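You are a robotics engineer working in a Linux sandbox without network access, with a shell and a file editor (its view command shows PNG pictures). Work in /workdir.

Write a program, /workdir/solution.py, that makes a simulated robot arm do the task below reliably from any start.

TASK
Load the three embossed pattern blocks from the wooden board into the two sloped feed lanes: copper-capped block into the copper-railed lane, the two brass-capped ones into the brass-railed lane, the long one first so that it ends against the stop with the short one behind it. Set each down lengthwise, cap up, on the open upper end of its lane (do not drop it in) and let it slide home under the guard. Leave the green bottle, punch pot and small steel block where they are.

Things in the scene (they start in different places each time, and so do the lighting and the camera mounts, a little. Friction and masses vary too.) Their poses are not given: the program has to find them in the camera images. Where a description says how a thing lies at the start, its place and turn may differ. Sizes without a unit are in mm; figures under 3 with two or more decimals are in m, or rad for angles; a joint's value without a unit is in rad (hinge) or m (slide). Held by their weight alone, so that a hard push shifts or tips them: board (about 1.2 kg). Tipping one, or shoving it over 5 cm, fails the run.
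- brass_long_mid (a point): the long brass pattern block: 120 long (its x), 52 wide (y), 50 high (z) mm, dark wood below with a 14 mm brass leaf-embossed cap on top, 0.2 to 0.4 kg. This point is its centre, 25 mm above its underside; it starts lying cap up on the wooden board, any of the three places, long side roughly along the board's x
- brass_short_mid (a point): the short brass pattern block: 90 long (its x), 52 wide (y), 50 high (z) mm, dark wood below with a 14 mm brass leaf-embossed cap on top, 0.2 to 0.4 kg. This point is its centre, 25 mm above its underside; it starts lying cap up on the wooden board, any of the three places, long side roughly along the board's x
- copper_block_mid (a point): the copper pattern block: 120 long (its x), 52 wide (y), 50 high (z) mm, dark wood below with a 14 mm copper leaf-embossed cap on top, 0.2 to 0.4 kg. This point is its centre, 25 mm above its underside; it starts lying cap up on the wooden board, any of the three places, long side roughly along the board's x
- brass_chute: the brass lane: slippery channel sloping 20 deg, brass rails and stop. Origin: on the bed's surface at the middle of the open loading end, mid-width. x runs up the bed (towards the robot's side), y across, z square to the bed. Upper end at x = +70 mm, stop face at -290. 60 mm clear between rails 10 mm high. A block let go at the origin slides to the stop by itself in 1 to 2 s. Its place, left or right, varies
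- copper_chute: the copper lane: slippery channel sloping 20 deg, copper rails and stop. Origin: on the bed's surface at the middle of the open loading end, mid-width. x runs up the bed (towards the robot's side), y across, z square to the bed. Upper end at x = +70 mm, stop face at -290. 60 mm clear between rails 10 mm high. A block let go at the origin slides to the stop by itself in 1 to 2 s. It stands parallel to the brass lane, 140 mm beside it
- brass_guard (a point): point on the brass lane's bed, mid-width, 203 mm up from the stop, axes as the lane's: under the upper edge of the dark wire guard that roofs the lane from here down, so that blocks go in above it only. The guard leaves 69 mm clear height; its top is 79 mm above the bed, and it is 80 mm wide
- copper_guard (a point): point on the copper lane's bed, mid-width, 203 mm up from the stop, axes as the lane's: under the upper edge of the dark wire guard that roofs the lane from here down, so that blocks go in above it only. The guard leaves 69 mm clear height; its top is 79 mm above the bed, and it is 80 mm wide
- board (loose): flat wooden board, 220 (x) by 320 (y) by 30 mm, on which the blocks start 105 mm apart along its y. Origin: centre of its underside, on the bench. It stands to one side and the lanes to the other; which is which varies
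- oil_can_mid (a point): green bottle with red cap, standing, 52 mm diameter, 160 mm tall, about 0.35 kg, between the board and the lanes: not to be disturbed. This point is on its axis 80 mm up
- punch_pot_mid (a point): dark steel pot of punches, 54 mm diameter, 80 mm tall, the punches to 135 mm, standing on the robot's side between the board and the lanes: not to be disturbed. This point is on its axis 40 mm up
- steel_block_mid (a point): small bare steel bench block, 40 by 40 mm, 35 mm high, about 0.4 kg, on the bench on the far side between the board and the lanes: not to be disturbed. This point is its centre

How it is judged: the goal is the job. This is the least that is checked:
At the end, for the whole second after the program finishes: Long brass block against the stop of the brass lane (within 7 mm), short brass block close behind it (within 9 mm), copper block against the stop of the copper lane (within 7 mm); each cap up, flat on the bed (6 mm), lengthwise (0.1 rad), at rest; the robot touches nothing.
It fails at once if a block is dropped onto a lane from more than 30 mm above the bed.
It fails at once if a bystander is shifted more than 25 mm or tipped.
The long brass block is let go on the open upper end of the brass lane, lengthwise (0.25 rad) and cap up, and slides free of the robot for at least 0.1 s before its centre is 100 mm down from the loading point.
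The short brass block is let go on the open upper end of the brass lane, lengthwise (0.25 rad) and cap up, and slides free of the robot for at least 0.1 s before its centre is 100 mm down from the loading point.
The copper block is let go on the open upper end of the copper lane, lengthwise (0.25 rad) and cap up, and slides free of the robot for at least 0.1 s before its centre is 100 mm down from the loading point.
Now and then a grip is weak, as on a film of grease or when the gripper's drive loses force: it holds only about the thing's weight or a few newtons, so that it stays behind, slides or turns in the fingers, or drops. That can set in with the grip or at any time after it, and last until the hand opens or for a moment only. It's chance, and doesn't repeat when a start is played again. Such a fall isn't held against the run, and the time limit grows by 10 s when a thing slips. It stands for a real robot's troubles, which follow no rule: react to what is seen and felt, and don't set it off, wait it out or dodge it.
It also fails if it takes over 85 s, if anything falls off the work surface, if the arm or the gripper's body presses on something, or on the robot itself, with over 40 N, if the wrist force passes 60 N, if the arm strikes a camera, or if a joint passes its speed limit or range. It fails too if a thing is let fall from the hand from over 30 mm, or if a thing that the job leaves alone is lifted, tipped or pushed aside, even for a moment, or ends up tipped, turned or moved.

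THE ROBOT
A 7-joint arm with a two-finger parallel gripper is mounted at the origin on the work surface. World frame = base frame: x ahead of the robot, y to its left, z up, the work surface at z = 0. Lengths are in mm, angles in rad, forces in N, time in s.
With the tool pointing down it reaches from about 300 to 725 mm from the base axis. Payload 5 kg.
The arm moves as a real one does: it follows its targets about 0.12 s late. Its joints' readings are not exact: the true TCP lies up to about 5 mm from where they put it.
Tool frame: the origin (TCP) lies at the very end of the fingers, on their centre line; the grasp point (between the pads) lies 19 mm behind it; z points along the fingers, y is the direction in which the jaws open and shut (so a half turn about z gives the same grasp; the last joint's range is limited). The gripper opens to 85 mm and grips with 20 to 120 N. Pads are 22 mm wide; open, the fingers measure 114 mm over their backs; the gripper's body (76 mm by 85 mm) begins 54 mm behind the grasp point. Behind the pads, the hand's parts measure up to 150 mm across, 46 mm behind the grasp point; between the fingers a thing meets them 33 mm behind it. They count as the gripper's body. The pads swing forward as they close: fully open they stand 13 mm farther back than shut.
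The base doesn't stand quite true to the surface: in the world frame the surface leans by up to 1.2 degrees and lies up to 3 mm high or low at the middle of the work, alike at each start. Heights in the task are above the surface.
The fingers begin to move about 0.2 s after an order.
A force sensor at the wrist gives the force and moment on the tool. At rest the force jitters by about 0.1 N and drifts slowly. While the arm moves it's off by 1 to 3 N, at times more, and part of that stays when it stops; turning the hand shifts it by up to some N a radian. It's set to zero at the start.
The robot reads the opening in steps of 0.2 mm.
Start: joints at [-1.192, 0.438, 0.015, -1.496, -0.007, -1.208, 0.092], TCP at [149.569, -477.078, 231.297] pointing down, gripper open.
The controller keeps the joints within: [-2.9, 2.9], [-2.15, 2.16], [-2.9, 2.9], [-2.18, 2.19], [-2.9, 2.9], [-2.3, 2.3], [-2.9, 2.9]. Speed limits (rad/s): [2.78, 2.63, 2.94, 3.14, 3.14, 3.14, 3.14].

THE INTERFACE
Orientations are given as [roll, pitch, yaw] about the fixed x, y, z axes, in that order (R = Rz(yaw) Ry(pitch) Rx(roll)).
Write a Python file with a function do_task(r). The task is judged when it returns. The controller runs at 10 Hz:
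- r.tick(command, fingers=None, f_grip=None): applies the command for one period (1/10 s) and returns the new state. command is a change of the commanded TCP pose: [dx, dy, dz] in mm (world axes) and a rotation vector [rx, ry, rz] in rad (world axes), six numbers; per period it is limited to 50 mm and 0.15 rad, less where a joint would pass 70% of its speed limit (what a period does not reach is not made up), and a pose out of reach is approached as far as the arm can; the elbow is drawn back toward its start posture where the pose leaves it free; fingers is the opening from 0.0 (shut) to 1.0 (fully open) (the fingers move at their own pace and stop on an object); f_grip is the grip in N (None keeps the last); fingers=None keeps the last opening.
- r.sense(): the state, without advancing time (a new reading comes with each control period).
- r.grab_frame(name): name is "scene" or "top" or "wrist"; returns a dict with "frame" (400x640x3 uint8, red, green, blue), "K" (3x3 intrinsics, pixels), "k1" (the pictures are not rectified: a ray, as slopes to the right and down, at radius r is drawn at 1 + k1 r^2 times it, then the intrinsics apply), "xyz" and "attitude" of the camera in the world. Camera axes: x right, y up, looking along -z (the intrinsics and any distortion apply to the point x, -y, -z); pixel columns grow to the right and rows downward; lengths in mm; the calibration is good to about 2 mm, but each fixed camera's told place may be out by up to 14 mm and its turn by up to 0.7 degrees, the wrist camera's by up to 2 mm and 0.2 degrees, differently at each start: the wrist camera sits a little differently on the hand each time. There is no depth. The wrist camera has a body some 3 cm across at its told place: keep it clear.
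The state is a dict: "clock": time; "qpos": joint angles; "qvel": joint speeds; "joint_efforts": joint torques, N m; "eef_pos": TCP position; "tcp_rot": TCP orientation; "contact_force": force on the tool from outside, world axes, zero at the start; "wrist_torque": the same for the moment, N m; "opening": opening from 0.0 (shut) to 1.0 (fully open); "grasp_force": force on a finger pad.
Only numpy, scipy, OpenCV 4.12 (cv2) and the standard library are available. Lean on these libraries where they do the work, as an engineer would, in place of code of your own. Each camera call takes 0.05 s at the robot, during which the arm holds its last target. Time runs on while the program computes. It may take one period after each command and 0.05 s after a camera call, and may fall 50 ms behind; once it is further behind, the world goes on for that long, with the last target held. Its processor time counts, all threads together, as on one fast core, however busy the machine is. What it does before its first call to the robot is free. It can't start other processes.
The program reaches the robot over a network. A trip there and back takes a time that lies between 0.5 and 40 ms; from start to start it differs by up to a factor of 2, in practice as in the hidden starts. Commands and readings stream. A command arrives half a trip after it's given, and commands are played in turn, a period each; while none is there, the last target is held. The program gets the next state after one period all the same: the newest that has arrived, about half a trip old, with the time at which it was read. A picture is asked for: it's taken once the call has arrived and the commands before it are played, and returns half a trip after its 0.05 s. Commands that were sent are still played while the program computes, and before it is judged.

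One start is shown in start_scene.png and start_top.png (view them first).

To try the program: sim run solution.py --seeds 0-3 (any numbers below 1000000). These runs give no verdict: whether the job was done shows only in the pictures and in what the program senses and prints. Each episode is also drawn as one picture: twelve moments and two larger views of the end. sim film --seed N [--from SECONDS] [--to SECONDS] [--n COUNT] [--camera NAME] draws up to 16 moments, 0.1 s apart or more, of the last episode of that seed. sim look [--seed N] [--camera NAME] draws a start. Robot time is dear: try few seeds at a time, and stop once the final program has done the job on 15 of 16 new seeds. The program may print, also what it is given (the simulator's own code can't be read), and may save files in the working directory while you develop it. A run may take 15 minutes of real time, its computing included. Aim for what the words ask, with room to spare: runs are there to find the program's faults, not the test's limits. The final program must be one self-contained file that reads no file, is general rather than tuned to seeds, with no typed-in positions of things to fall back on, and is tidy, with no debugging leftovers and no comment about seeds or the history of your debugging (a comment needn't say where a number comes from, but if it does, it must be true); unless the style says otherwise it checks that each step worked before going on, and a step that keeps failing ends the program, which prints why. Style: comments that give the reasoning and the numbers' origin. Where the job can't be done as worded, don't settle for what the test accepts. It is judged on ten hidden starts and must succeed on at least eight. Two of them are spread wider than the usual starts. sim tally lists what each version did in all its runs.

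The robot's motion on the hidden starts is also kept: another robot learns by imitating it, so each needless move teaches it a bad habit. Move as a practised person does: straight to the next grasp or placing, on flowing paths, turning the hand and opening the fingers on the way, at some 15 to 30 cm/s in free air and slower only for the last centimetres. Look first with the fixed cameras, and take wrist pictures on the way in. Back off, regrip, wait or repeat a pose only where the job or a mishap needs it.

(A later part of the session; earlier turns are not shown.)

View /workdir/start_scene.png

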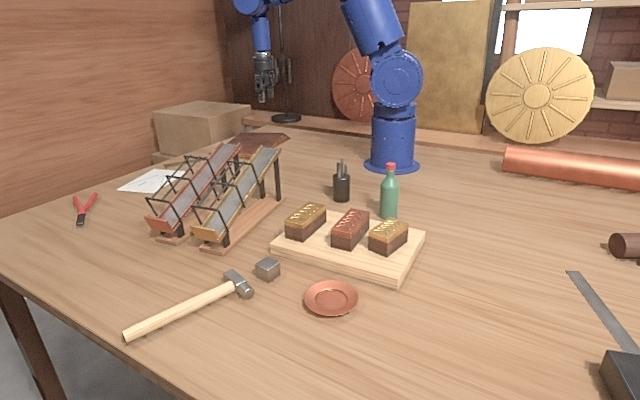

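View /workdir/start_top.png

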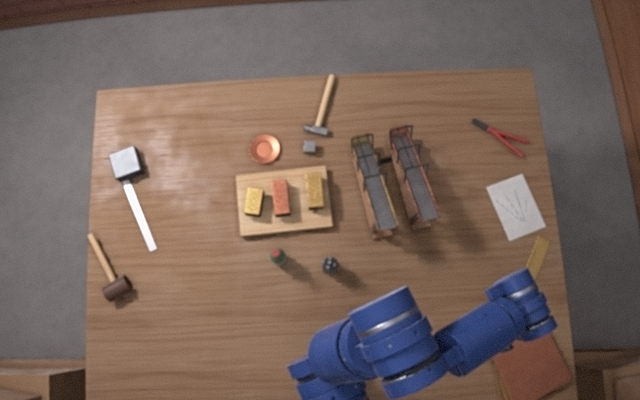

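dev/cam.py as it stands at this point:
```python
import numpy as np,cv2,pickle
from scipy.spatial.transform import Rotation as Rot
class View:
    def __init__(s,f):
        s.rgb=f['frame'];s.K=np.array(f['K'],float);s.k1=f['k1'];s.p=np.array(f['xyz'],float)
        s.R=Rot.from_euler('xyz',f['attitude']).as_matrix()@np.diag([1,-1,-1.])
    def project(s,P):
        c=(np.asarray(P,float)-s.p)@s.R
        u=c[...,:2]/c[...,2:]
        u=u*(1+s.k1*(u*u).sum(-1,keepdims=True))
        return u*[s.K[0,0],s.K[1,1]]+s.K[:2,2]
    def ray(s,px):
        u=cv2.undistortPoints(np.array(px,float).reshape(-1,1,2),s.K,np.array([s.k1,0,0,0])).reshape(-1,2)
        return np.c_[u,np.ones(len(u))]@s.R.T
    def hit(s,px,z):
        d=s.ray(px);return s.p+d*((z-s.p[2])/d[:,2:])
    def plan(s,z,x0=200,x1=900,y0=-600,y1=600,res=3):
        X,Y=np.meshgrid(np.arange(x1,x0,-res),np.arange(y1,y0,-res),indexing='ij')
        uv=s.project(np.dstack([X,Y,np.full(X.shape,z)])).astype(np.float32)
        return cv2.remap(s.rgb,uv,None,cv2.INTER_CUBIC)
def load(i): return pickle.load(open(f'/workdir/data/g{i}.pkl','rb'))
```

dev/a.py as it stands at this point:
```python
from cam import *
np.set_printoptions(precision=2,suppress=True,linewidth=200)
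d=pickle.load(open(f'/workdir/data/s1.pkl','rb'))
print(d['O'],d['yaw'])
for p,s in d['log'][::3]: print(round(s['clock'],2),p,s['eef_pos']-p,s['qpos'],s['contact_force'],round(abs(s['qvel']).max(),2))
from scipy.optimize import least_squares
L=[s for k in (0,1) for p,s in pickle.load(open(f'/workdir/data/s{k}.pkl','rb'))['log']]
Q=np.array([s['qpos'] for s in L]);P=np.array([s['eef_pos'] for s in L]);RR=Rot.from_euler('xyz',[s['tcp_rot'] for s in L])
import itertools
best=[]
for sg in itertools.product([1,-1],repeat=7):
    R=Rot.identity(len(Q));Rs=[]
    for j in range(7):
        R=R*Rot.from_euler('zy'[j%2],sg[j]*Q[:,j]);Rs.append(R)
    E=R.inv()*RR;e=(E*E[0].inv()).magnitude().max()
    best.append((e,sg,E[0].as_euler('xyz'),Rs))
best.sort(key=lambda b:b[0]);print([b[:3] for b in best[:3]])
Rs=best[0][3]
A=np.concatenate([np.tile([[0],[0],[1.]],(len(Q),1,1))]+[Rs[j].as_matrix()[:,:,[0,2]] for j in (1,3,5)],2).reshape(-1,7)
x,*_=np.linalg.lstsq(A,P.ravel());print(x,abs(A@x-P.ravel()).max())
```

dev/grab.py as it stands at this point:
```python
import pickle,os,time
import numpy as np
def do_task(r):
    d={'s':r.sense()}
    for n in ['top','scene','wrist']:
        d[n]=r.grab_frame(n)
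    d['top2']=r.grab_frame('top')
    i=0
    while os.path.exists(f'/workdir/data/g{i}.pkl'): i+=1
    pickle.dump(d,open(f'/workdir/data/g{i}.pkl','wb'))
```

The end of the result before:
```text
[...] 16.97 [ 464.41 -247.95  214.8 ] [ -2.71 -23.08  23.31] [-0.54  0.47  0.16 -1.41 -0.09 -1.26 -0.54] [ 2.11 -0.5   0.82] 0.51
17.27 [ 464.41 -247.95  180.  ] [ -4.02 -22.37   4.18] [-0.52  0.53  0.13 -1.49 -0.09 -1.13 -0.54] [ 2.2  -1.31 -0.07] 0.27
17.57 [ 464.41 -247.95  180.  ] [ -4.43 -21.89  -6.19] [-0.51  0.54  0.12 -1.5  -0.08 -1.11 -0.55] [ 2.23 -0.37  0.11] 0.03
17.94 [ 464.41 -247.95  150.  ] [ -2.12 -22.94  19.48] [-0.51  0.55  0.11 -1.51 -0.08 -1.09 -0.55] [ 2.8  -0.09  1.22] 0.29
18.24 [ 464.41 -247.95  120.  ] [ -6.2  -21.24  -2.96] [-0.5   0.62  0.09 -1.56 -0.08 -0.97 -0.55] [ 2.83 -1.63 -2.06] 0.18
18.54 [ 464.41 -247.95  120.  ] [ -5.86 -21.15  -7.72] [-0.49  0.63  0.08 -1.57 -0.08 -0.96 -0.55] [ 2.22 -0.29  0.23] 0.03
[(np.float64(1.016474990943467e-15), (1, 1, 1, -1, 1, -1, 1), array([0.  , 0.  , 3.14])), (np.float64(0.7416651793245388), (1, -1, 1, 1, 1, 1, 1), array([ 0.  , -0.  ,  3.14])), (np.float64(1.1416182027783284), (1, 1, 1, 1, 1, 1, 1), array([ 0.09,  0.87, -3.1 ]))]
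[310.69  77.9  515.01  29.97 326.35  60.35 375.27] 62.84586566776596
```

```bash
cd /workdir; cat > dev/a.py <<'E'
from cam import *
np.set_printoptions(precision=2,suppress=True,linewidth=200)
L=[s for k in (0,1) for p,s in pickle.load(open(f'/workdir/data/s{k}.pkl','rb'))['log']]
Q=np.array([s['qpos'] for s in L]);P=np.array([s['eef_pos'] for s in L])
sg=(1, 1, 1, -1, 1, -1, 1)
R=Rot.identity(len(Q));Rs=[]
for j in range(7):
    R=R*Rot.from_euler('zy'[j%2],sg[j]*Q[:,j]);Rs.append(R)
cols=[(0,[0,1,2]),(2,[0,1,2]),(4,[0,1,2]),(6,[0,1,2]),(1,[0]),(3,[0]),(5,[0])]
A=np.concatenate([Rs[j].as_matrix()[:,:,c] for j,c in cols],2).reshape(-1,15)
x,*_=np.linalg.lstsq(A,P.ravel());print(x,abs(A@x-P.ravel()).max())
for t,f,s in pickle.load(open(f'/workdir/data/s0.pkl','rb'))['pics']:
    v=View(f);R=Rot.from_euler('xyz',s['tcp_rot']);print(t,R.inv().apply(v.p-s['eef_pos']),np.degrees((R.inv()*Rot.from_matrix(v.R)).as_euler('xyz')),list(f.keys()),s['clock'])
E
python3 dev/a.py
```

```text
[  0.    99.8  330.98  -0.   -82.68 420.14  -0.   -59.84 340.72   0.     0.   358.79  -0.    -0.     0.  ] 4.995115432393504e-12
mid_mv [  71.55   -1.05 -141.39] [-16.51   0.03  90.75] ['frame', 'K', 'k1', 'xyz', 'attitude'] 0.6333
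mid_mv [  71.97    3.02 -141.32] [-16.35   0.05  91.3 ] ['frame', 'K', 'k1', 'xyz', 'attitude'] 1.1167
mid_mv [  70.92    6.12 -141.7 ] [-16.23   0.04  91.74] ['frame', 'K', 'k1', 'xyz', 'attitude'] 1.6
mid_mv [  67.99    5.23 -140.71] [-16.38   0.04  91.69] ['frame', 'K', 'k1', 'xyz', 'attitude'] 2.075
mid_mv [  64.86    5.67 -142.17] [-16.22   0.11  91.94] ['frame', 'K', 'k1', 'xyz', 'attitude'] 2.5583
mid_mv [  64.21    2.65 -141.35] [-16.33   0.06  91.68] ['frame', 'K', 'k1', 'xyz', 'attitude'] 3.0417
mid_mv [  65.24   -0.79 -141.99] [-16.32   0.07  91.24] ['frame', 'K', 'k1', 'xyz', 'attitude'] 3.525
mid_mv [  68.22   -3.88 -143.24] [-16.27   0.08  90.61] ['frame', 'K', 'k1', 'xyz', 'attitude'] 4.0083
mid [  71.54   -6.59 -143.13] [-16.34   0.05  89.96] ['frame', 'K', 'k1', 'xyz', 'attitude'] 4.6833
l0 [  72.13   -7.68 -142.84] [-16.32  -0.09  89.79] ['frame', 'K', 'k1', 'xyz', 'attitude'] 5.7667
l1 [  71.06   -5.69 -142.  ] [-16.52   0.01  90.1 ] ['frame', 'K', 'k1', 'xyz', 'attitude'] 7.25
b290_mv [  72.24   -3.78 -142.29] [-16.48  -0.03  89.72] ['frame', 'K', 'k1', 'xyz', 'attitude'] 7.725
b290_mv [  71.86    1.78 -141.06] [-16.81   0.03  89.66] ['frame', 'K', 'k1', 'xyz', 'attitude'] 8.2083
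b290_mv [  72.1     2.59 -141.09] [-16.89   0.05  89.64] ['frame', 'K', 'k1', 'xyz', 'attitude'] 8.6833
b290_mv [  72.71    4.47 -141.05] [-16.98   0.08  89.62] ['frame', 'K', 'k1', 'xyz', 'attitude'] 9.1667
b290_mv [  72.96    2.9  -141.58] [-16.87   0.09  89.7 ] ['frame', 'K', 'k1', 'xyz', 'attitude'] 9.65
b290_mv [  72.54   -1.2  -142.18] [-16.63   0.07  89.87] ['frame', 'K', 'k1', 'xyz', 'attitude'] 10.125
b290 [  71.31   -6.52 -142.31] [-16.43   0.06  89.99] ['frame', 'K', 'k1', 'xyz', 'attitude'] 10.9083
b180 [  71.74   -6.71 -143.35] [-16.3    0.02  89.97] ['frame', 'K', 'k1', 'xyz', 'attitude'] 12.1833
b120 [  71.7    -6.76 -143.15] [-16.32   0.02  89.96] ['frame', 'K', 'k1', 'xyz', 'attitude'] 13.0667
```

```bash
cd /workdir; cat > dev/a.py <<'E'
from cam import *
rows=[]
for k,tag,sl in [(0,'l0',np.s_[0:250,220:560]),(1,'l0',np.s_[0:250,100:440]),(1,'b120',np.s_[40:290,20:360]),(0,'b120',np.s_[70:320,40:380])]:
    d=pickle.load(open(f'/workdir/data/s{k}.pkl','rb'))
    im=[f for t,f,s in d['pics'] if t==tag][0]['frame'][sl]
    L=np.log(cv2.GaussianBlur(im.astype(np.float32),(0,0),.6)+4)
    rg=L[...,0]-L[...,1];gb=L[...,1]-L[...,2]
    f=lambda a,k:cv2.cvtColor(np.clip(60+k*a,0,255).astype(np.uint8),8)
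    rows.append(cv2.resize(np.hstack([im[...,::-1],f(rg,400),f(gb,300)]),None,fx=2,fy=2,interpolation=cv2.INTER_CUBIC))
cv2.imwrite('/workdir/pics/a.png',np.vstack(rows))
E
python3 dev/a.py
```

View /workdir/pics/a.png

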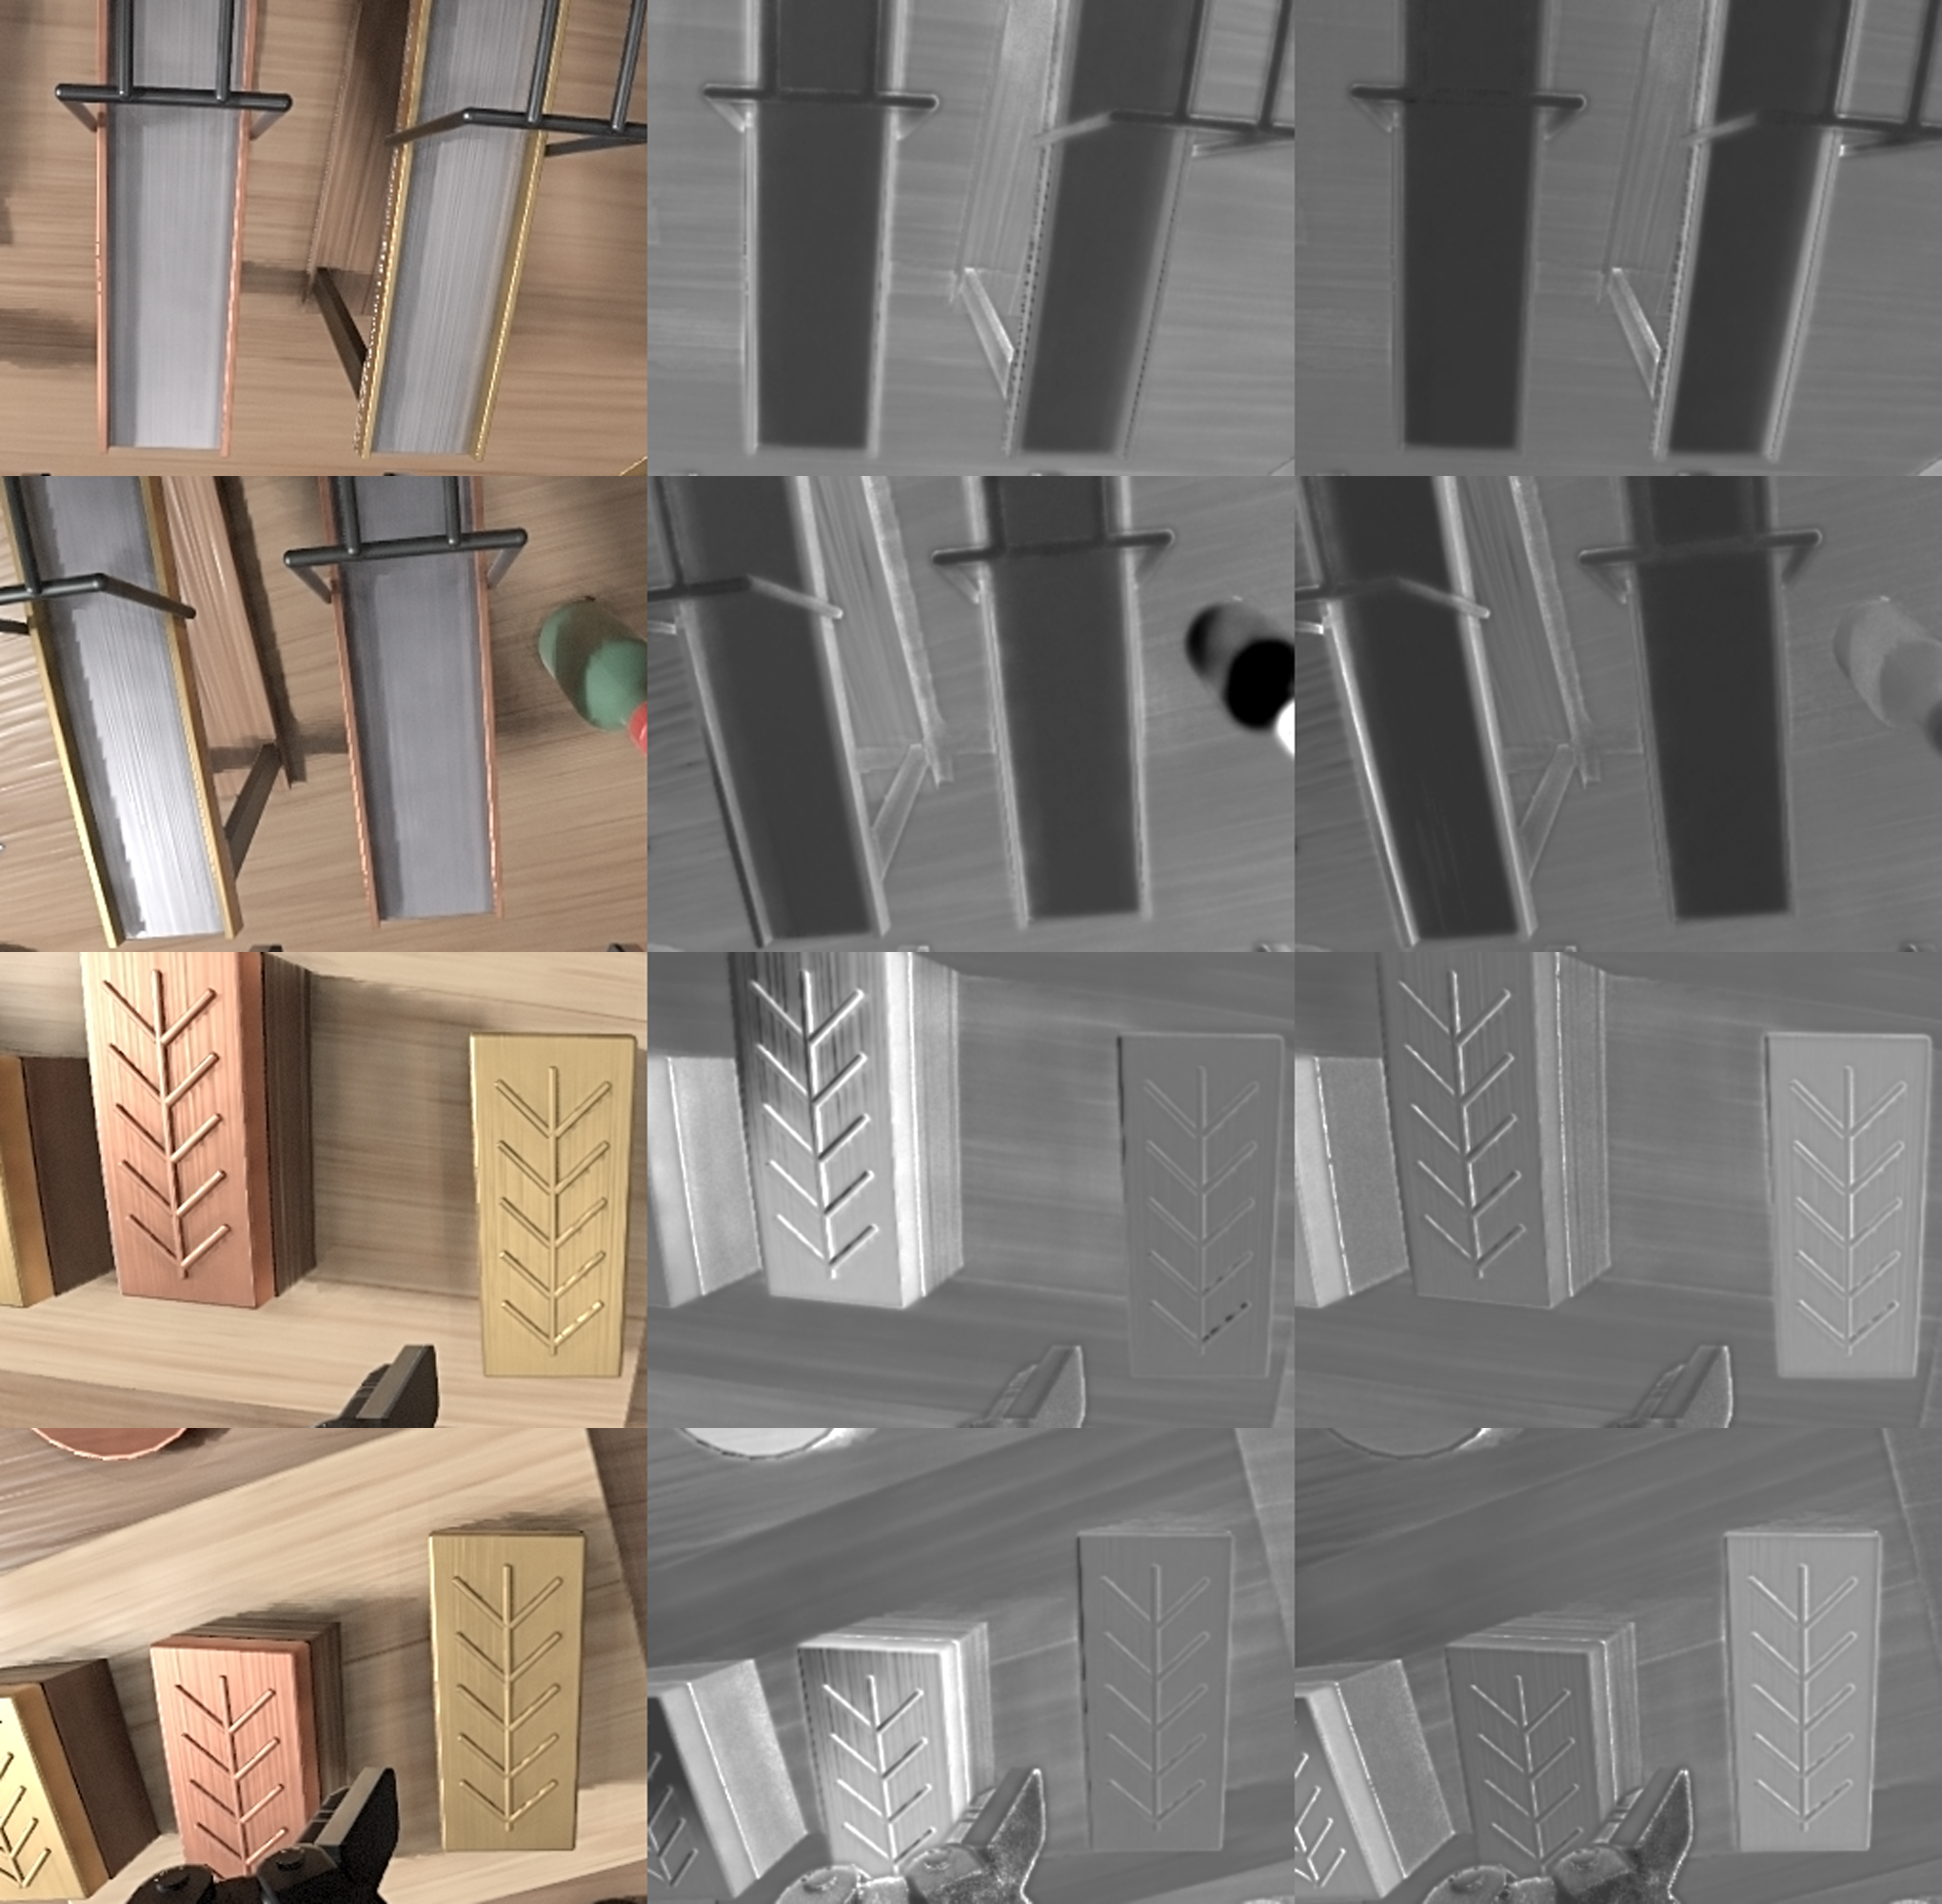

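```bash
cd /workdir; sim run dev/grab.py --seeds 18-39 | tail -1
cat > dev/p1_vision.py <<'E'
import cv2
import numpy as np
from scipy.optimize import least_squares
from scipy.spatial.transform import Rotation

cv2.setNumThreads(1)

BLOCK_W, BLOCK_H, BOARD_H = 52.0, 50.0, 30.0
BLOCKS = {"long brass": ("brass", 120.0), "short brass": ("brass", 90.0), "copper": ("copper", 120.0)}
SLOPE = np.radians(20)
LANE_PITCH, LANE_HALF, RAIL_H = 140.0, 30.0, 10.0
LANE_TOP_X, GUARD_X, STOP_X, GUARD_H = -70.0, 87.0, 290.0, 79.0
LANE_H = 170.0


def pose(xyz=(0, 0, 0), roll=0.0, pitch=0.0, yaw=0.0):
    T = np.eye(4)
    T[:3, :3] = Rotation.from_euler("xyz", (roll, pitch, yaw)).as_matrix()
    T[:3, 3] = xyz
    return T


def twist(d):
    """The small pose change d = (shift, rotation vector) as a matrix."""
    T = np.eye(4)
    T[:3, :3] = cv2.Rodrigues(np.asarray(d[3:], float))[0]
    T[:3, 3] = d[:3]
    return T


def turn_between(A, B):
    """Rotation vector, in world axes, that takes A's orientation to B's."""
    return Rotation.from_matrix(B[:3, :3] @ A[:3, :3].T).as_rotvec()


def apply(T, points):
    return np.asarray(points, float) @ T[:3, :3].T + T[:3, 3]


def heading(T):
    return np.arctan2(T[1, 0], T[0, 0])


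def grid(xs, ys, zs):
    return np.stack(np.meshgrid(xs, ys, zs, indexing="ij"), -1).reshape(-1, 3).astype(float)


inv = np.linalg.inv


class View:
    def __init__(self, shot):
        self.rgb = shot["frame"]
        self.K, self.k1 = np.array(shot["K"], float), shot["k1"]
        self.T = pose(shot["xyz"], *shot["attitude"]) @ pose(roll=np.pi)
        log = cv2.log(cv2.GaussianBlur(self.rgb.astype(np.float32), (3, 3), 0.6) + 6)
        self.tones = cv2.transform(log, np.float32([[0, 1, 0], [1, -1, 0], [0, 1, -1]]))
        self.free = np.ones(self.rgb.shape[:2], np.uint8)

    def project(self, points):
        c = (points - self.T[:3, 3]) @ self.T[:3, :3]
        u = np.clip(c[..., :2] / np.maximum(c[..., 2:], 1.0), -1.5, 1.5)
        u *= 1 + self.k1 * (u[..., :1] ** 2 + u[..., 1:] ** 2)
        return u * self.K[[0, 1], [0, 1]] + self.K[:2, 2]

    def on_level(self, pixel, z):
        u = cv2.undistortPoints(np.float64([[pixel]]), self.K, np.array([self.k1, 0, 0, 0]))[0, 0]
        ray = self.T[:3, :3] @ [*u, 1]
        return self.T[:3, 3] + ray * (z - self.T[2, 3]) / ray[2]

    def sample(self, uv):
        return cv2.remap(self.tones, uv.astype(np.float32), None, cv2.INTER_LINEAR, borderMode=cv2.BORDER_REPLICATE)

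    def sees(self, uv):
        return cv2.remap(self.free, uv.astype(np.float32), None, cv2.INTER_NEAREST) > 0

    def hide(self, points, margin=6):
        hull = cv2.convexHull(self.project(points).astype(np.int32))
        cv2.fillConvexPoly(self.free, hull, 0)
        cv2.polylines(self.free, [hull], True, 0, 2 * margin)

    def rectify(self, T, nx, ny, step):
        """Tones on the x-y plane of T: rows along x, columns along y, T's origin in the middle."""
        # Projecting every fourth point and interpolating is ten times faster and as good.
        xs, ys = ((np.arange(n // 4 + 2) * 4 - 2.5 - n / 2 + 0.5) * step for n in (nx, ny))
        uv = self.project(apply(T, grid(xs, ys, [0]))).reshape(len(xs), len(ys), 2)
        uv = cv2.resize(uv.astype(np.float32), None, fx=4, fy=4)[4:nx + 4, 4:ny + 4]
        return self.sample(uv)


EDGE_WEIGHTS = np.float32([1.0, 2.5, 2.5])
METAL_TONE = {"copper": 1, "brass": 2}


def box_mean(image, rows, cols):
    return cv2.blur(image, (max(1, round(cols)), max(1, round(rows))))


def scan_for_cap(view, name, centre, reach, yaws, step, allowed=None):
    """Best cap-sized rectangle on the level of `centre`, within `reach`; returns (score, block pose)."""
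    metal, length = BLOCKS[name]
    a, b, band = length / step, BLOCK_W / step, 16 / step
    n = 4 * int((2 * reach + length + 40) / step / 4)
    best = (-np.inf, None)
    for yaw in yaws:
        T = pose(centre, yaw=yaw)
        tones = view.rectify(T, n, n, step)
        sides = []
        for axis, offset, span in ((0, a / 2, b), (1, b / 2, a)):
            slope = cv2.Sobel(tones, -1, axis, 1 - axis, scale=0.25) * EDGE_WEIGHTS
            edge = np.tanh(np.sqrt(cv2.transform(slope * slope, np.ones((1, 3)))) / 0.3)
            edge = box_mean(edge, *((1, 0.9 * span) if axis == 0 else (0.9 * span, 1)))
            sides += [np.roll(edge, s * round(offset), axis) for s in (-1, 1)]
        tone = tones[..., METAL_TONE[metal]]
        colour = np.clip((tone - np.median(tone[::3, ::3]) - 0.04) / 0.12, 0, 1)
        inner, outer = box_mean(colour, a, b), box_mean(colour, a + band, b + band)
        share = a * b / ((a + band) * (b + band))
        score = (inner - outer) / (1 - share) + (sum(sides) / 4 + np.minimum.reduce(sides)) / 2
        m = int(n / 2 - reach / step)
        score = score[m:n - m, m:n - m]
        ticks = (np.arange(m, n - m) - (n - 1) / 2) * step
        if allowed is not None:
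            score = np.where(allowed(apply(T, grid(ticks, ticks, [0]))).reshape(score.shape), score, -1)
        i, j = np.unravel_index(score.argmax(), score.shape)
        if score[i, j] > best[0]:
            best = (score[i, j], T @ pose((ticks[i], ticks[j], -BLOCK_H)))
    return best


def segment(a, b, outward, spacing):
    """Points along a model edge, as rows of (position, direction along it, outward direction)."""
    a, b = np.array(a, float), np.array(b, float)
    length = np.linalg.norm(b - a)
    points = np.linspace(a, b, int(length / spacing) + 1)
    return np.stack(np.broadcast_arrays(points, (b - a) / length, np.array(outward, float)), 1)


def cap_edges(length):
    x, y, z = length / 2, BLOCK_W / 2, BLOCK_H
    return ([segment((4 - x, s * y, z), (x - 4, s * y, z), (0, s, 0), 4) for s in (-1, 1)]
            + [segment((s * x, 4 - y, z), (s * x, y - 4, z), (s, 0, 0), 3) for s in (-1, 1)])


def lane_edges(view, pair):
    eye_y = apply(inv(pair), view.T[:3, 3])[1]
    edges = []
    for mid in (-LANE_PITCH / 2, LANE_PITCH / 2):
        for s in (-1, 1):
            y = mid + s * LANE_HALF
            z = RAIL_H if s * (eye_y - y) > 0 else 0.0
            edges.append(segment((LANE_TOP_X + 6, y, z), (STOP_X - 70, y, z), (0, s, 0), 6))
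        edges.append(segment((LANE_TOP_X, mid - 18, 0), (LANE_TOP_X, mid + 18, 0), (-1, 0, 0), 3))
    return edges


def any_step(profile):
    return np.linalg.norm((profile[:, 2:] - profile[:, :-2]) * EDGE_WEIGHTS, axis=2)


def grey_to_warm(profile):
    warm = np.clip(profile[..., 1] + profile[..., 2], 0.0, 0.45)
    return warm[:, 2:] - warm[:, :-2]


def fit_edges(view, T, edges, response, sigma, windows):
    """Adjusts pose T until the model's edges lie on the picture's."""
    model = np.concatenate(edges)
    which = np.repeat(np.arange(len(edges)), [len(e) for e in edges])
    d = np.zeros(6)
    for window in windows:
        now = T @ twist(d)
        uv = view.project(apply(now, model[:, 0]))
        along = view.project(apply(now, model[:, 0] + model[:, 1])) - uv
        along /= np.linalg.norm(along, axis=1, keepdims=True) + 1e-9
        normal = along[:, ::-1] * (1, -1)
        normal *= np.sign((normal * (view.project(apply(now, model[:, 0] + model[:, 2])) - uv)).sum(1))[:, None]
        steps = np.arange(-window - 2, window + 3)
        lines = uv[:, None] + normal[:, None] * steps[:, None]
        strength = response(sum(view.sample(lines + k * along[:, None]) for k in (-1.5, 0, 1.5)) / 3)
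        visible = view.sees(lines).all(1)
        peak = 1 + (strength * np.exp(-0.5 * (steps[1:-1] / window) ** 2))[:, 1:-1].argmax(1)
        lo, mid, hi = (strength[np.arange(len(peak)), peak + k] for k in (-1, 0, 1))
        found = visible & (mid > 0.08) & (mid >= lo) & (mid >= hi)
        if found.sum() < 12:
            return T, np.zeros(len(edges)), np.bincount(which, visible)
        offset = steps[1:-1][peak] + 0.5 * (hi - lo) / np.maximum(2 * mid - lo - hi, 1e-6)
        points, normal = model[found, 0], normal[found]
        target = (uv[found] * normal).sum(1) + offset[found]

        def miss(d):
            return (view.project(apply(T @ twist(d), points)) * normal).sum(1) - target

        def cost(d):
            e = miss(d)
            scale = max(0.7, window / 4)
            return np.r_[0.5 * e / (1 + (e / scale) ** 2) ** 0.35, d / sigma]

        d = least_squares(cost, d, x_scale=sigma, method="lm", max_nfev=40, ftol=1e-3).x
    matched = np.bincount(which[found], np.abs(miss(d)) < 1.5, len(edges))
    return T @ twist(d), matched, np.bincount(which, visible)
E
cat > dev/a.py <<'E'
import pickle,time,sys
sys.path.insert(0,'/workdir/dev')
from p1_vision import *
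np.set_printoptions(precision=2,suppress=True,linewidth=200)
for k in (0,1):
    d=pickle.load(open(f'/workdir/data/s{k}.pkl','rb'))
    T=pose((d['O'][0]+d['O'][1])/2+[0,0,170],0,SLOPE,d['yaw'])
    def V(f):
        v=View(f);v.free[240:,150:500]=0;v.free[290:]=0;return v
    v=V([f for t,f,s in d['pics'] if t=='mid'][0])
    for _ in range(2): T,m,n=fit_edges(v,T,lane_edges(v,T),grey_to_warm,np.array([30,30,30,.02,.02,.1]),[25,12,6,3])
    for t,f,s in d['pics']:
        t0=time.process_time();v=V(f)
        U,m,n=fit_edges(v,T,lane_edges(v,T),grey_to_warm,np.array([10,10,10,.01,.01,.03]),[12,5,3])
        print(t,U[:3,3],np.degrees(Rotation.from_matrix(U[:3,:3]).as_euler('xyz')),m,n,round(time.process_time()-t0,3))
    b=max(d['br'],key=lambda q:q[2])
    for t,f,s in d['pics'][-8:]:
        t0=time.process_time();v=V(f)
        sc,B=scan_for_cap(v,'long brass',(b[0],b[1],80),36,b[4]+np.arange(-3,4)*.06,2)
        t1=time.process_time()
        U,m,n=fit_edges(v,B,cap_edges(120),any_step,np.array([5,5,8,.01,.01,.05]),[6,3,3])
        print(t,round(sc,2),B[:3,3],U[:3,3],np.degrees(Rotation.from_matrix(U[:3,:3]).as_euler('xyz')),m,n,round(t1-t0,3),round(time.process_time()-t1,3))
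E
OMP_NUM_THREADS=1 python3 dev/a.py
```

```text
22 run
mid_mv [ 474.42 -244.57  149.58] [ 2.22 19.8   2.55] [0. 0. 0. 0. 0. 0.] [0. 0. 0. 0. 0. 0.] 0.009
mid_mv [ 480.98 -247.03  152.56] [ 2.3  19.81  2.99] [ 1.  2. 13.  0.  0.  0.] [ 2.  4. 13.  0.  0.  0.] 0.038
mid_mv [ 469.99 -239.67  147.36] [ 2.17 19.76  2.54] [21. 19.  1.  8.  0.  0.] [27. 24. 13. 11.  0.  0.] 0.04
mid_mv [ 466.37 -242.86  149.87] [ 1.86 19.73  2.57] [17. 21.  0. 32. 27.  6.] [32. 48. 13. 39. 31. 13.] 0.037
mid_mv [ 472.91 -241.59  145.81] [ 1.95 19.93  2.78] [26. 29.  0. 34. 40.  0.] [31. 41. 13. 48. 48.  0.] 0.034
mid_mv [ 474.63 -244.61  150.13] [ 1.78 19.79  2.28] [22. 37.  0. 17. 32.  0.] [40. 43. 13. 46. 44.  0.] 0.027
mid_mv [ 474.33 -244.11  149.37] [ 2.22 19.53  2.06] [39. 31.  0. 31. 33.  0.] [45. 44.  0. 43. 42.  0.] 0.027
mid_mv [ 474.48 -244.67  149.73] [ 2.51 19.81  2.62] [36. 30.  0. 30. 39.  0.] [39. 39.  0. 39. 39.  0.] 0.024
mid [ 474.41 -244.58  149.55] [ 2.4  19.75  2.53] [34. 27.  0. 29. 36.  0.] [38. 38.  0. 38. 39.  0.] 0.021
l0 [ 474.17 -243.39  149.01] [ 2.41 19.65  2.29] [29. 35.  0. 31. 33.  0.] [38. 36.  0. 36. 35.  0.] 0.024
l1 [ 473.54 -244.04  147.12] [ 2.37 19.66  2.55] [16. 33.  0. 21. 29.  0.] [37. 37.  0. 35. 37.  0.] 0.026
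b290_mv [ 473.54 -243.97  147.21] [ 2.58 19.65  2.58] [28. 34.  0. 26. 35.  0.] [37. 37.  0. 36. 36.  0.] 0.024
b290_mv [ 474.19 -243.96  149.02] [ 2.37 19.58  2.4 ] [37. 31.  0. 27. 34.  0.] [38. 36.  0. 35. 37.  0.] 0.024
b290_mv [ 474.52 -243.64  149.99] [ 2.32 19.51  2.53] [39. 34.  0. 33. 27.  0.] [40. 37.  0. 39. 38.  0.] 0.028
b290_mv [ 474.49 -242.5   149.99] [ 2.03 19.64  2.22] [42. 31.  0. 37. 31.  0.] [48. 39.  8. 38. 37.  0.] 0.025
b290_mv [ 474.71 -241.16  150.75] [ 2.13 19.57  2.3 ] [43. 38.  0. 33. 30.  0.] [48. 48.  7. 37. 35.  0.] 0.026
b290_mv [ 475.04 -239.07  151.81] [ 2.12 19.74  2.03] [25. 38.  0. 20. 33.  0.] [29. 48. 10. 46. 35.  0.] 0.026
b290 [ 474.9  -239.06  151.49] [ 2.05 19.74  2.2 ] [15. 41.  0. 39. 42.  0.] [17. 46.  1. 47. 43.  0.] 0.029
b180 [ 473.46 -241.32  147.22] [ 2.02 19.75  2.01] [ 0.  0.  0. 24. 31.  0.] [ 0.  0.  0. 26. 34.  0.] 0.026
b120 [ 474.42 -244.57  149.58] [ 2.22 19.8   2.55] [0. 0. 0. 0. 0. 0.] [0. 0. 0. 0. 6. 0.] 0.008
b290_mv 0.82 [572.72  39.52  30.  ] [570.07  44.76  27.82] [-0.11 -0.2  -9.28] [28. 11. 11. 14.] [29. 23. 15. 15.] 0.017 0.026
b290_mv 1.07 [574.68  51.36  30.  ] [572.38  55.37  27.61] [ 0.03 -0.19 -9.92] [29. 29. 14. 15.] [29. 29. 15. 15.] 0.018 0.021
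b290_mv 1.2 [574.68  51.36  30.  ] [572.72  55.05  26.45] [-0.05 -0.11 -9.88] [29. 29. 14. 15.] [29. 29. 15. 15.] 0.017 0.023
b290_mv 1.35 [574.68  51.36  30.  ] [573.16  54.1   26.94] [-0.03 -0.06 -9.66] [27. 26. 14. 14.] [29. 29. 15. 15.] 0.017 0.02
b290_mv 1.38 [575.01  53.33  30.  ] [573.06  54.22  26.29] [-0.01 -0.02 -9.59] [28. 25. 15. 14.] [29. 29. 15. 15.] 0.016 0.019
b290 1.36 [575.01  53.33  30.  ] [573.16  54.21  25.46] [-0.   -0.05 -9.68] [28. 25. 14. 13.] [29. 29. 15. 15.] 0.018 0.019
b180 1.47 [574.68  51.36  30.  ] [572.83  53.34  24.69] [-0.02 -0.02 -9.96] [24. 23.  0. 14.] [26. 26.  0. 15.] 0.017 0.022
b120 1.59 [574.68  51.36  30.  ] [572.33  52.85  25.06] [ -0.01  -0.02 -10.04] [19. 17.  0. 15.] [19. 19.  0. 15.] 0.02 0.02
mid_mv [498.1  285.54 154.79] [ 3.39 20.23 -7.83] [0. 0. 0. 0. 0. 0.] [0. 0. 0. 0. 0. 0.] 0.005
mid_mv [498.1  285.54 154.79] [ 3.39 20.23 -7.83] [0. 0. 0. 0. 0. 0.] [0. 0. 0. 0. 0. 0.] 0.008
mid_mv [498.1  285.54 154.79] [ 3.39 20.23 -7.83] [0. 0. 0. 0. 0. 0.] [0. 0. 0. 0. 0. 0.] 0.006
mid_mv [498.1  285.54 154.79] [ 3.39 20.23 -7.83] [0. 0. 0. 0. 0. 0.] [0. 0. 0. 0. 0. 0.] 0.007
mid_mv [498.1  285.54 154.79] [ 3.39 20.23 -7.83] [0. 0. 0. 0. 0. 0.] [0. 0. 0. 0. 0. 0.] 0.005
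mid_mv [498.1  285.54 154.79] [ 3.39 20.23 -7.83] [0. 0. 0. 0. 0. 0.] [0. 0. 0. 0. 0. 0.] 0.007
mid_mv [498.1  285.54 154.79] [ 3.39 20.23 -7.83] [0. 0. 0. 0. 0. 0.] [0. 0. 0. 0. 0. 0.] 0.006
mid_mv [498.1  285.54 154.79] [ 3.39 20.23 -7.83] [0. 0. 0. 0. 0. 0.] [10.  0.  0.  0.  0.  0.] 0.007
mid_mv [498.09 295.68 151.41] [ 3.29 20.23 -7.09] [39. 35.  0.  0.  0.  0.] [43. 38.  0.  0.  0.  0.] 0.032
mid_mv [496.77 297.42 146.94] [ 3.17 20.13 -7.38] [31. 38.  0. 35. 18.  0.] [38. 45.  0. 39. 18.  0.] 0.031
mid_mv [496.55 293.24 147.97] [ 3.39 20.25 -7.37] [30. 27.  0. 37. 37.  0.] [42. 39.  0. 44. 41.  0.] 0.028
mid_mv [496.78 290.63 149.43] [ 3.27 20.32 -7.75] [28. 28.  0. 27. 39.  0.] [43. 40.  0. 37. 44.  0.] 0.024
mid_mv [497.67 286.19 153.37] [ 3.71 20.16 -7.22] [35. 28.  0. 30. 18.  0.] [43. 41.  0. 38. 36.  0.] 0.029
mid_mv [498.38 285.74 155.47] [ 3.37 20.14 -8.08] [29. 35.  0. 28. 34.  0.] [41. 40.  0. 38. 37.  0.] 0.04
mid_mv [498.04 285.68 154.57] [ 3.64 20.13 -7.79] [26. 29.  0. 23. 33.  0.] [40. 39.  0. 37. 36.  0.] 0.025
mid [498.11 285.37 154.88] [ 3.57 20.25 -7.77] [30. 31.  0. 22. 35.  0.] [39. 38.  0. 37. 36.  0.] 0.025
l0 [499.34 284.68 158.66] [ 2.99 20.11 -7.63] [26. 32.  0. 23.  5.  0.] [35. 35.  0. 34. 36.  0.] 0.033
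l1 [498.01 284.35 154.98] [ 3.13 20.16 -7.75] [30. 29.  0. 30. 27.  0.] [36. 34.  0. 34. 34.  0.] 0.024
b290_mv [498.25 284.58 155.54] [ 3.1  20.09 -7.76] [31. 30.  0. 31. 27.  0.] [34. 32.  0. 33. 33.  0.] 0.025
b290_mv [498.59 284.9  156.36] [ 3.06 20.17 -7.74] [32. 30.  0. 27. 29.  0.] [35. 33.  0. 32. 33.  0.] 0.025
b290_mv [498.3  285.55 155.32] [ 3.26 20.24 -7.92] [28. 24.  0. 23. 29.  0.] [35. 34.  0. 33. 35.  0.] 0.024
b290_mv [498.33 286.12 155.31] [ 2.79 20.24 -7.57] [28. 26.  0. 18. 31.  0.] [35. 35.  0. 34. 40.  9.] 0.026
b290_mv [497.33 289.94 151.18] [ 3.17 20.2  -7.56] [18. 32.  0. 12. 33.  0.] [37. 38.  0. 39. 40. 13.] 0.031
b290_mv [497.93 291.28 152.36] [ 3.42 20.29 -7.53] [30. 35.  0.  3.  0.  0.] [40. 40. 13.  4.  0.  0.] 0.028
b290_mv [500.37 280.98 162.29] [ 3.8  20.18 -7.18] [16. 31.  0.  0.  0.  0.] [38. 37. 13.  0.  0.  0.] 0.034
b290_mv [498.1  285.54 154.79] [ 3.39 20.23 -7.83] [0. 0. 0. 0. 0. 0.] [9. 0. 0. 0. 0. 0.] 0.007
b290_mv [498.1  285.54 154.79] [ 3.39 20.23 -7.83] [0. 0. 0. 0. 0. 0.] [0. 0. 0. 0. 0. 0.] 0.006
b290_mv [498.1  285.54 154.79] [ 3.39 20.23 -7.83] [0. 0. 0. 0. 0. 0.] [0. 0. 0. 0. 0. 0.] 0.007
b290 [498.1  285.54 154.79] [ 3.39 20.23 -7.83] [0. 0. 0. 0. 0. 0.] [0. 0. 0. 0. 0. 0.] 0.005
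b180 [498.1  285.54 154.79] [ 3.39 20.23 -7.83] [0. 0. 0. 0. 0. 0.] [0. 0. 0. 0. 0. 0.] 0.007
b120 [498.1  285.54 154.79] [ 3.39 20.23 -7.83] [0. 0. 0. 0. 0. 0.] [0. 0. 0. 0. 0. 0.] 0.006
b290_mv 1.28 [ 493.75 -235.73   30.  ] [ 494.1  -239.83   30.43] [ 0.3  -0.01  8.83] [20. 28. 15. 11.] [29. 29. 15. 15.] 0.018 0.028
b290_mv 1.35 [ 490.83 -242.33   30.  ] [ 489.54 -246.68   23.91] [ 0.22 -0.08  8.78] [27. 23. 15.  8.] [29. 29. 15. 15.] 0.017 0.02
b290_mv 1.38 [ 491.18 -244.3    30.  ] [ 492.08 -245.82   30.86] [0.11 0.04 8.21] [23. 26. 12. 12.] [29. 29. 15. 15.] 0.017 0.028
b290_mv 1.37 [ 489.89 -248.58   30.  ] [ 488.61 -248.11   26.51] [0.04 0.03 9.19] [24. 22. 14. 14.] [29. 29. 15. 15.] 0.016 0.027
b290_mv 1.31 [ 487.92 -248.93   30.  ] [ 487.7  -249.57   24.67] [0.03 0.04 9.26] [28. 29. 15. 15.] [29. 29. 15. 15.] 0.019 0.026
b290 1.33 [ 488.27 -250.9    30.  ] [ 487.35 -249.83   25.59] [-0.02  0.03  9.15] [28. 25. 15. 15.] [29. 29. 15. 15.] 0.015 0.032
b180 1.39 [ 488.27 -250.9    30.  ] [ 486.64 -250.17   23.74] [-0.01  0.07  8.9 ] [29. 15. 13. 14.] [29. 29. 15. 15.] 0.017 0.031
b120 1.2 [ 488.27 -250.9    30.  ] [ 486.82 -250.62   19.37] [-0.01 -0.05  9.14] [24. 24.  0. 14.] [25. 25.  0. 15.] 0.016 0.021
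```

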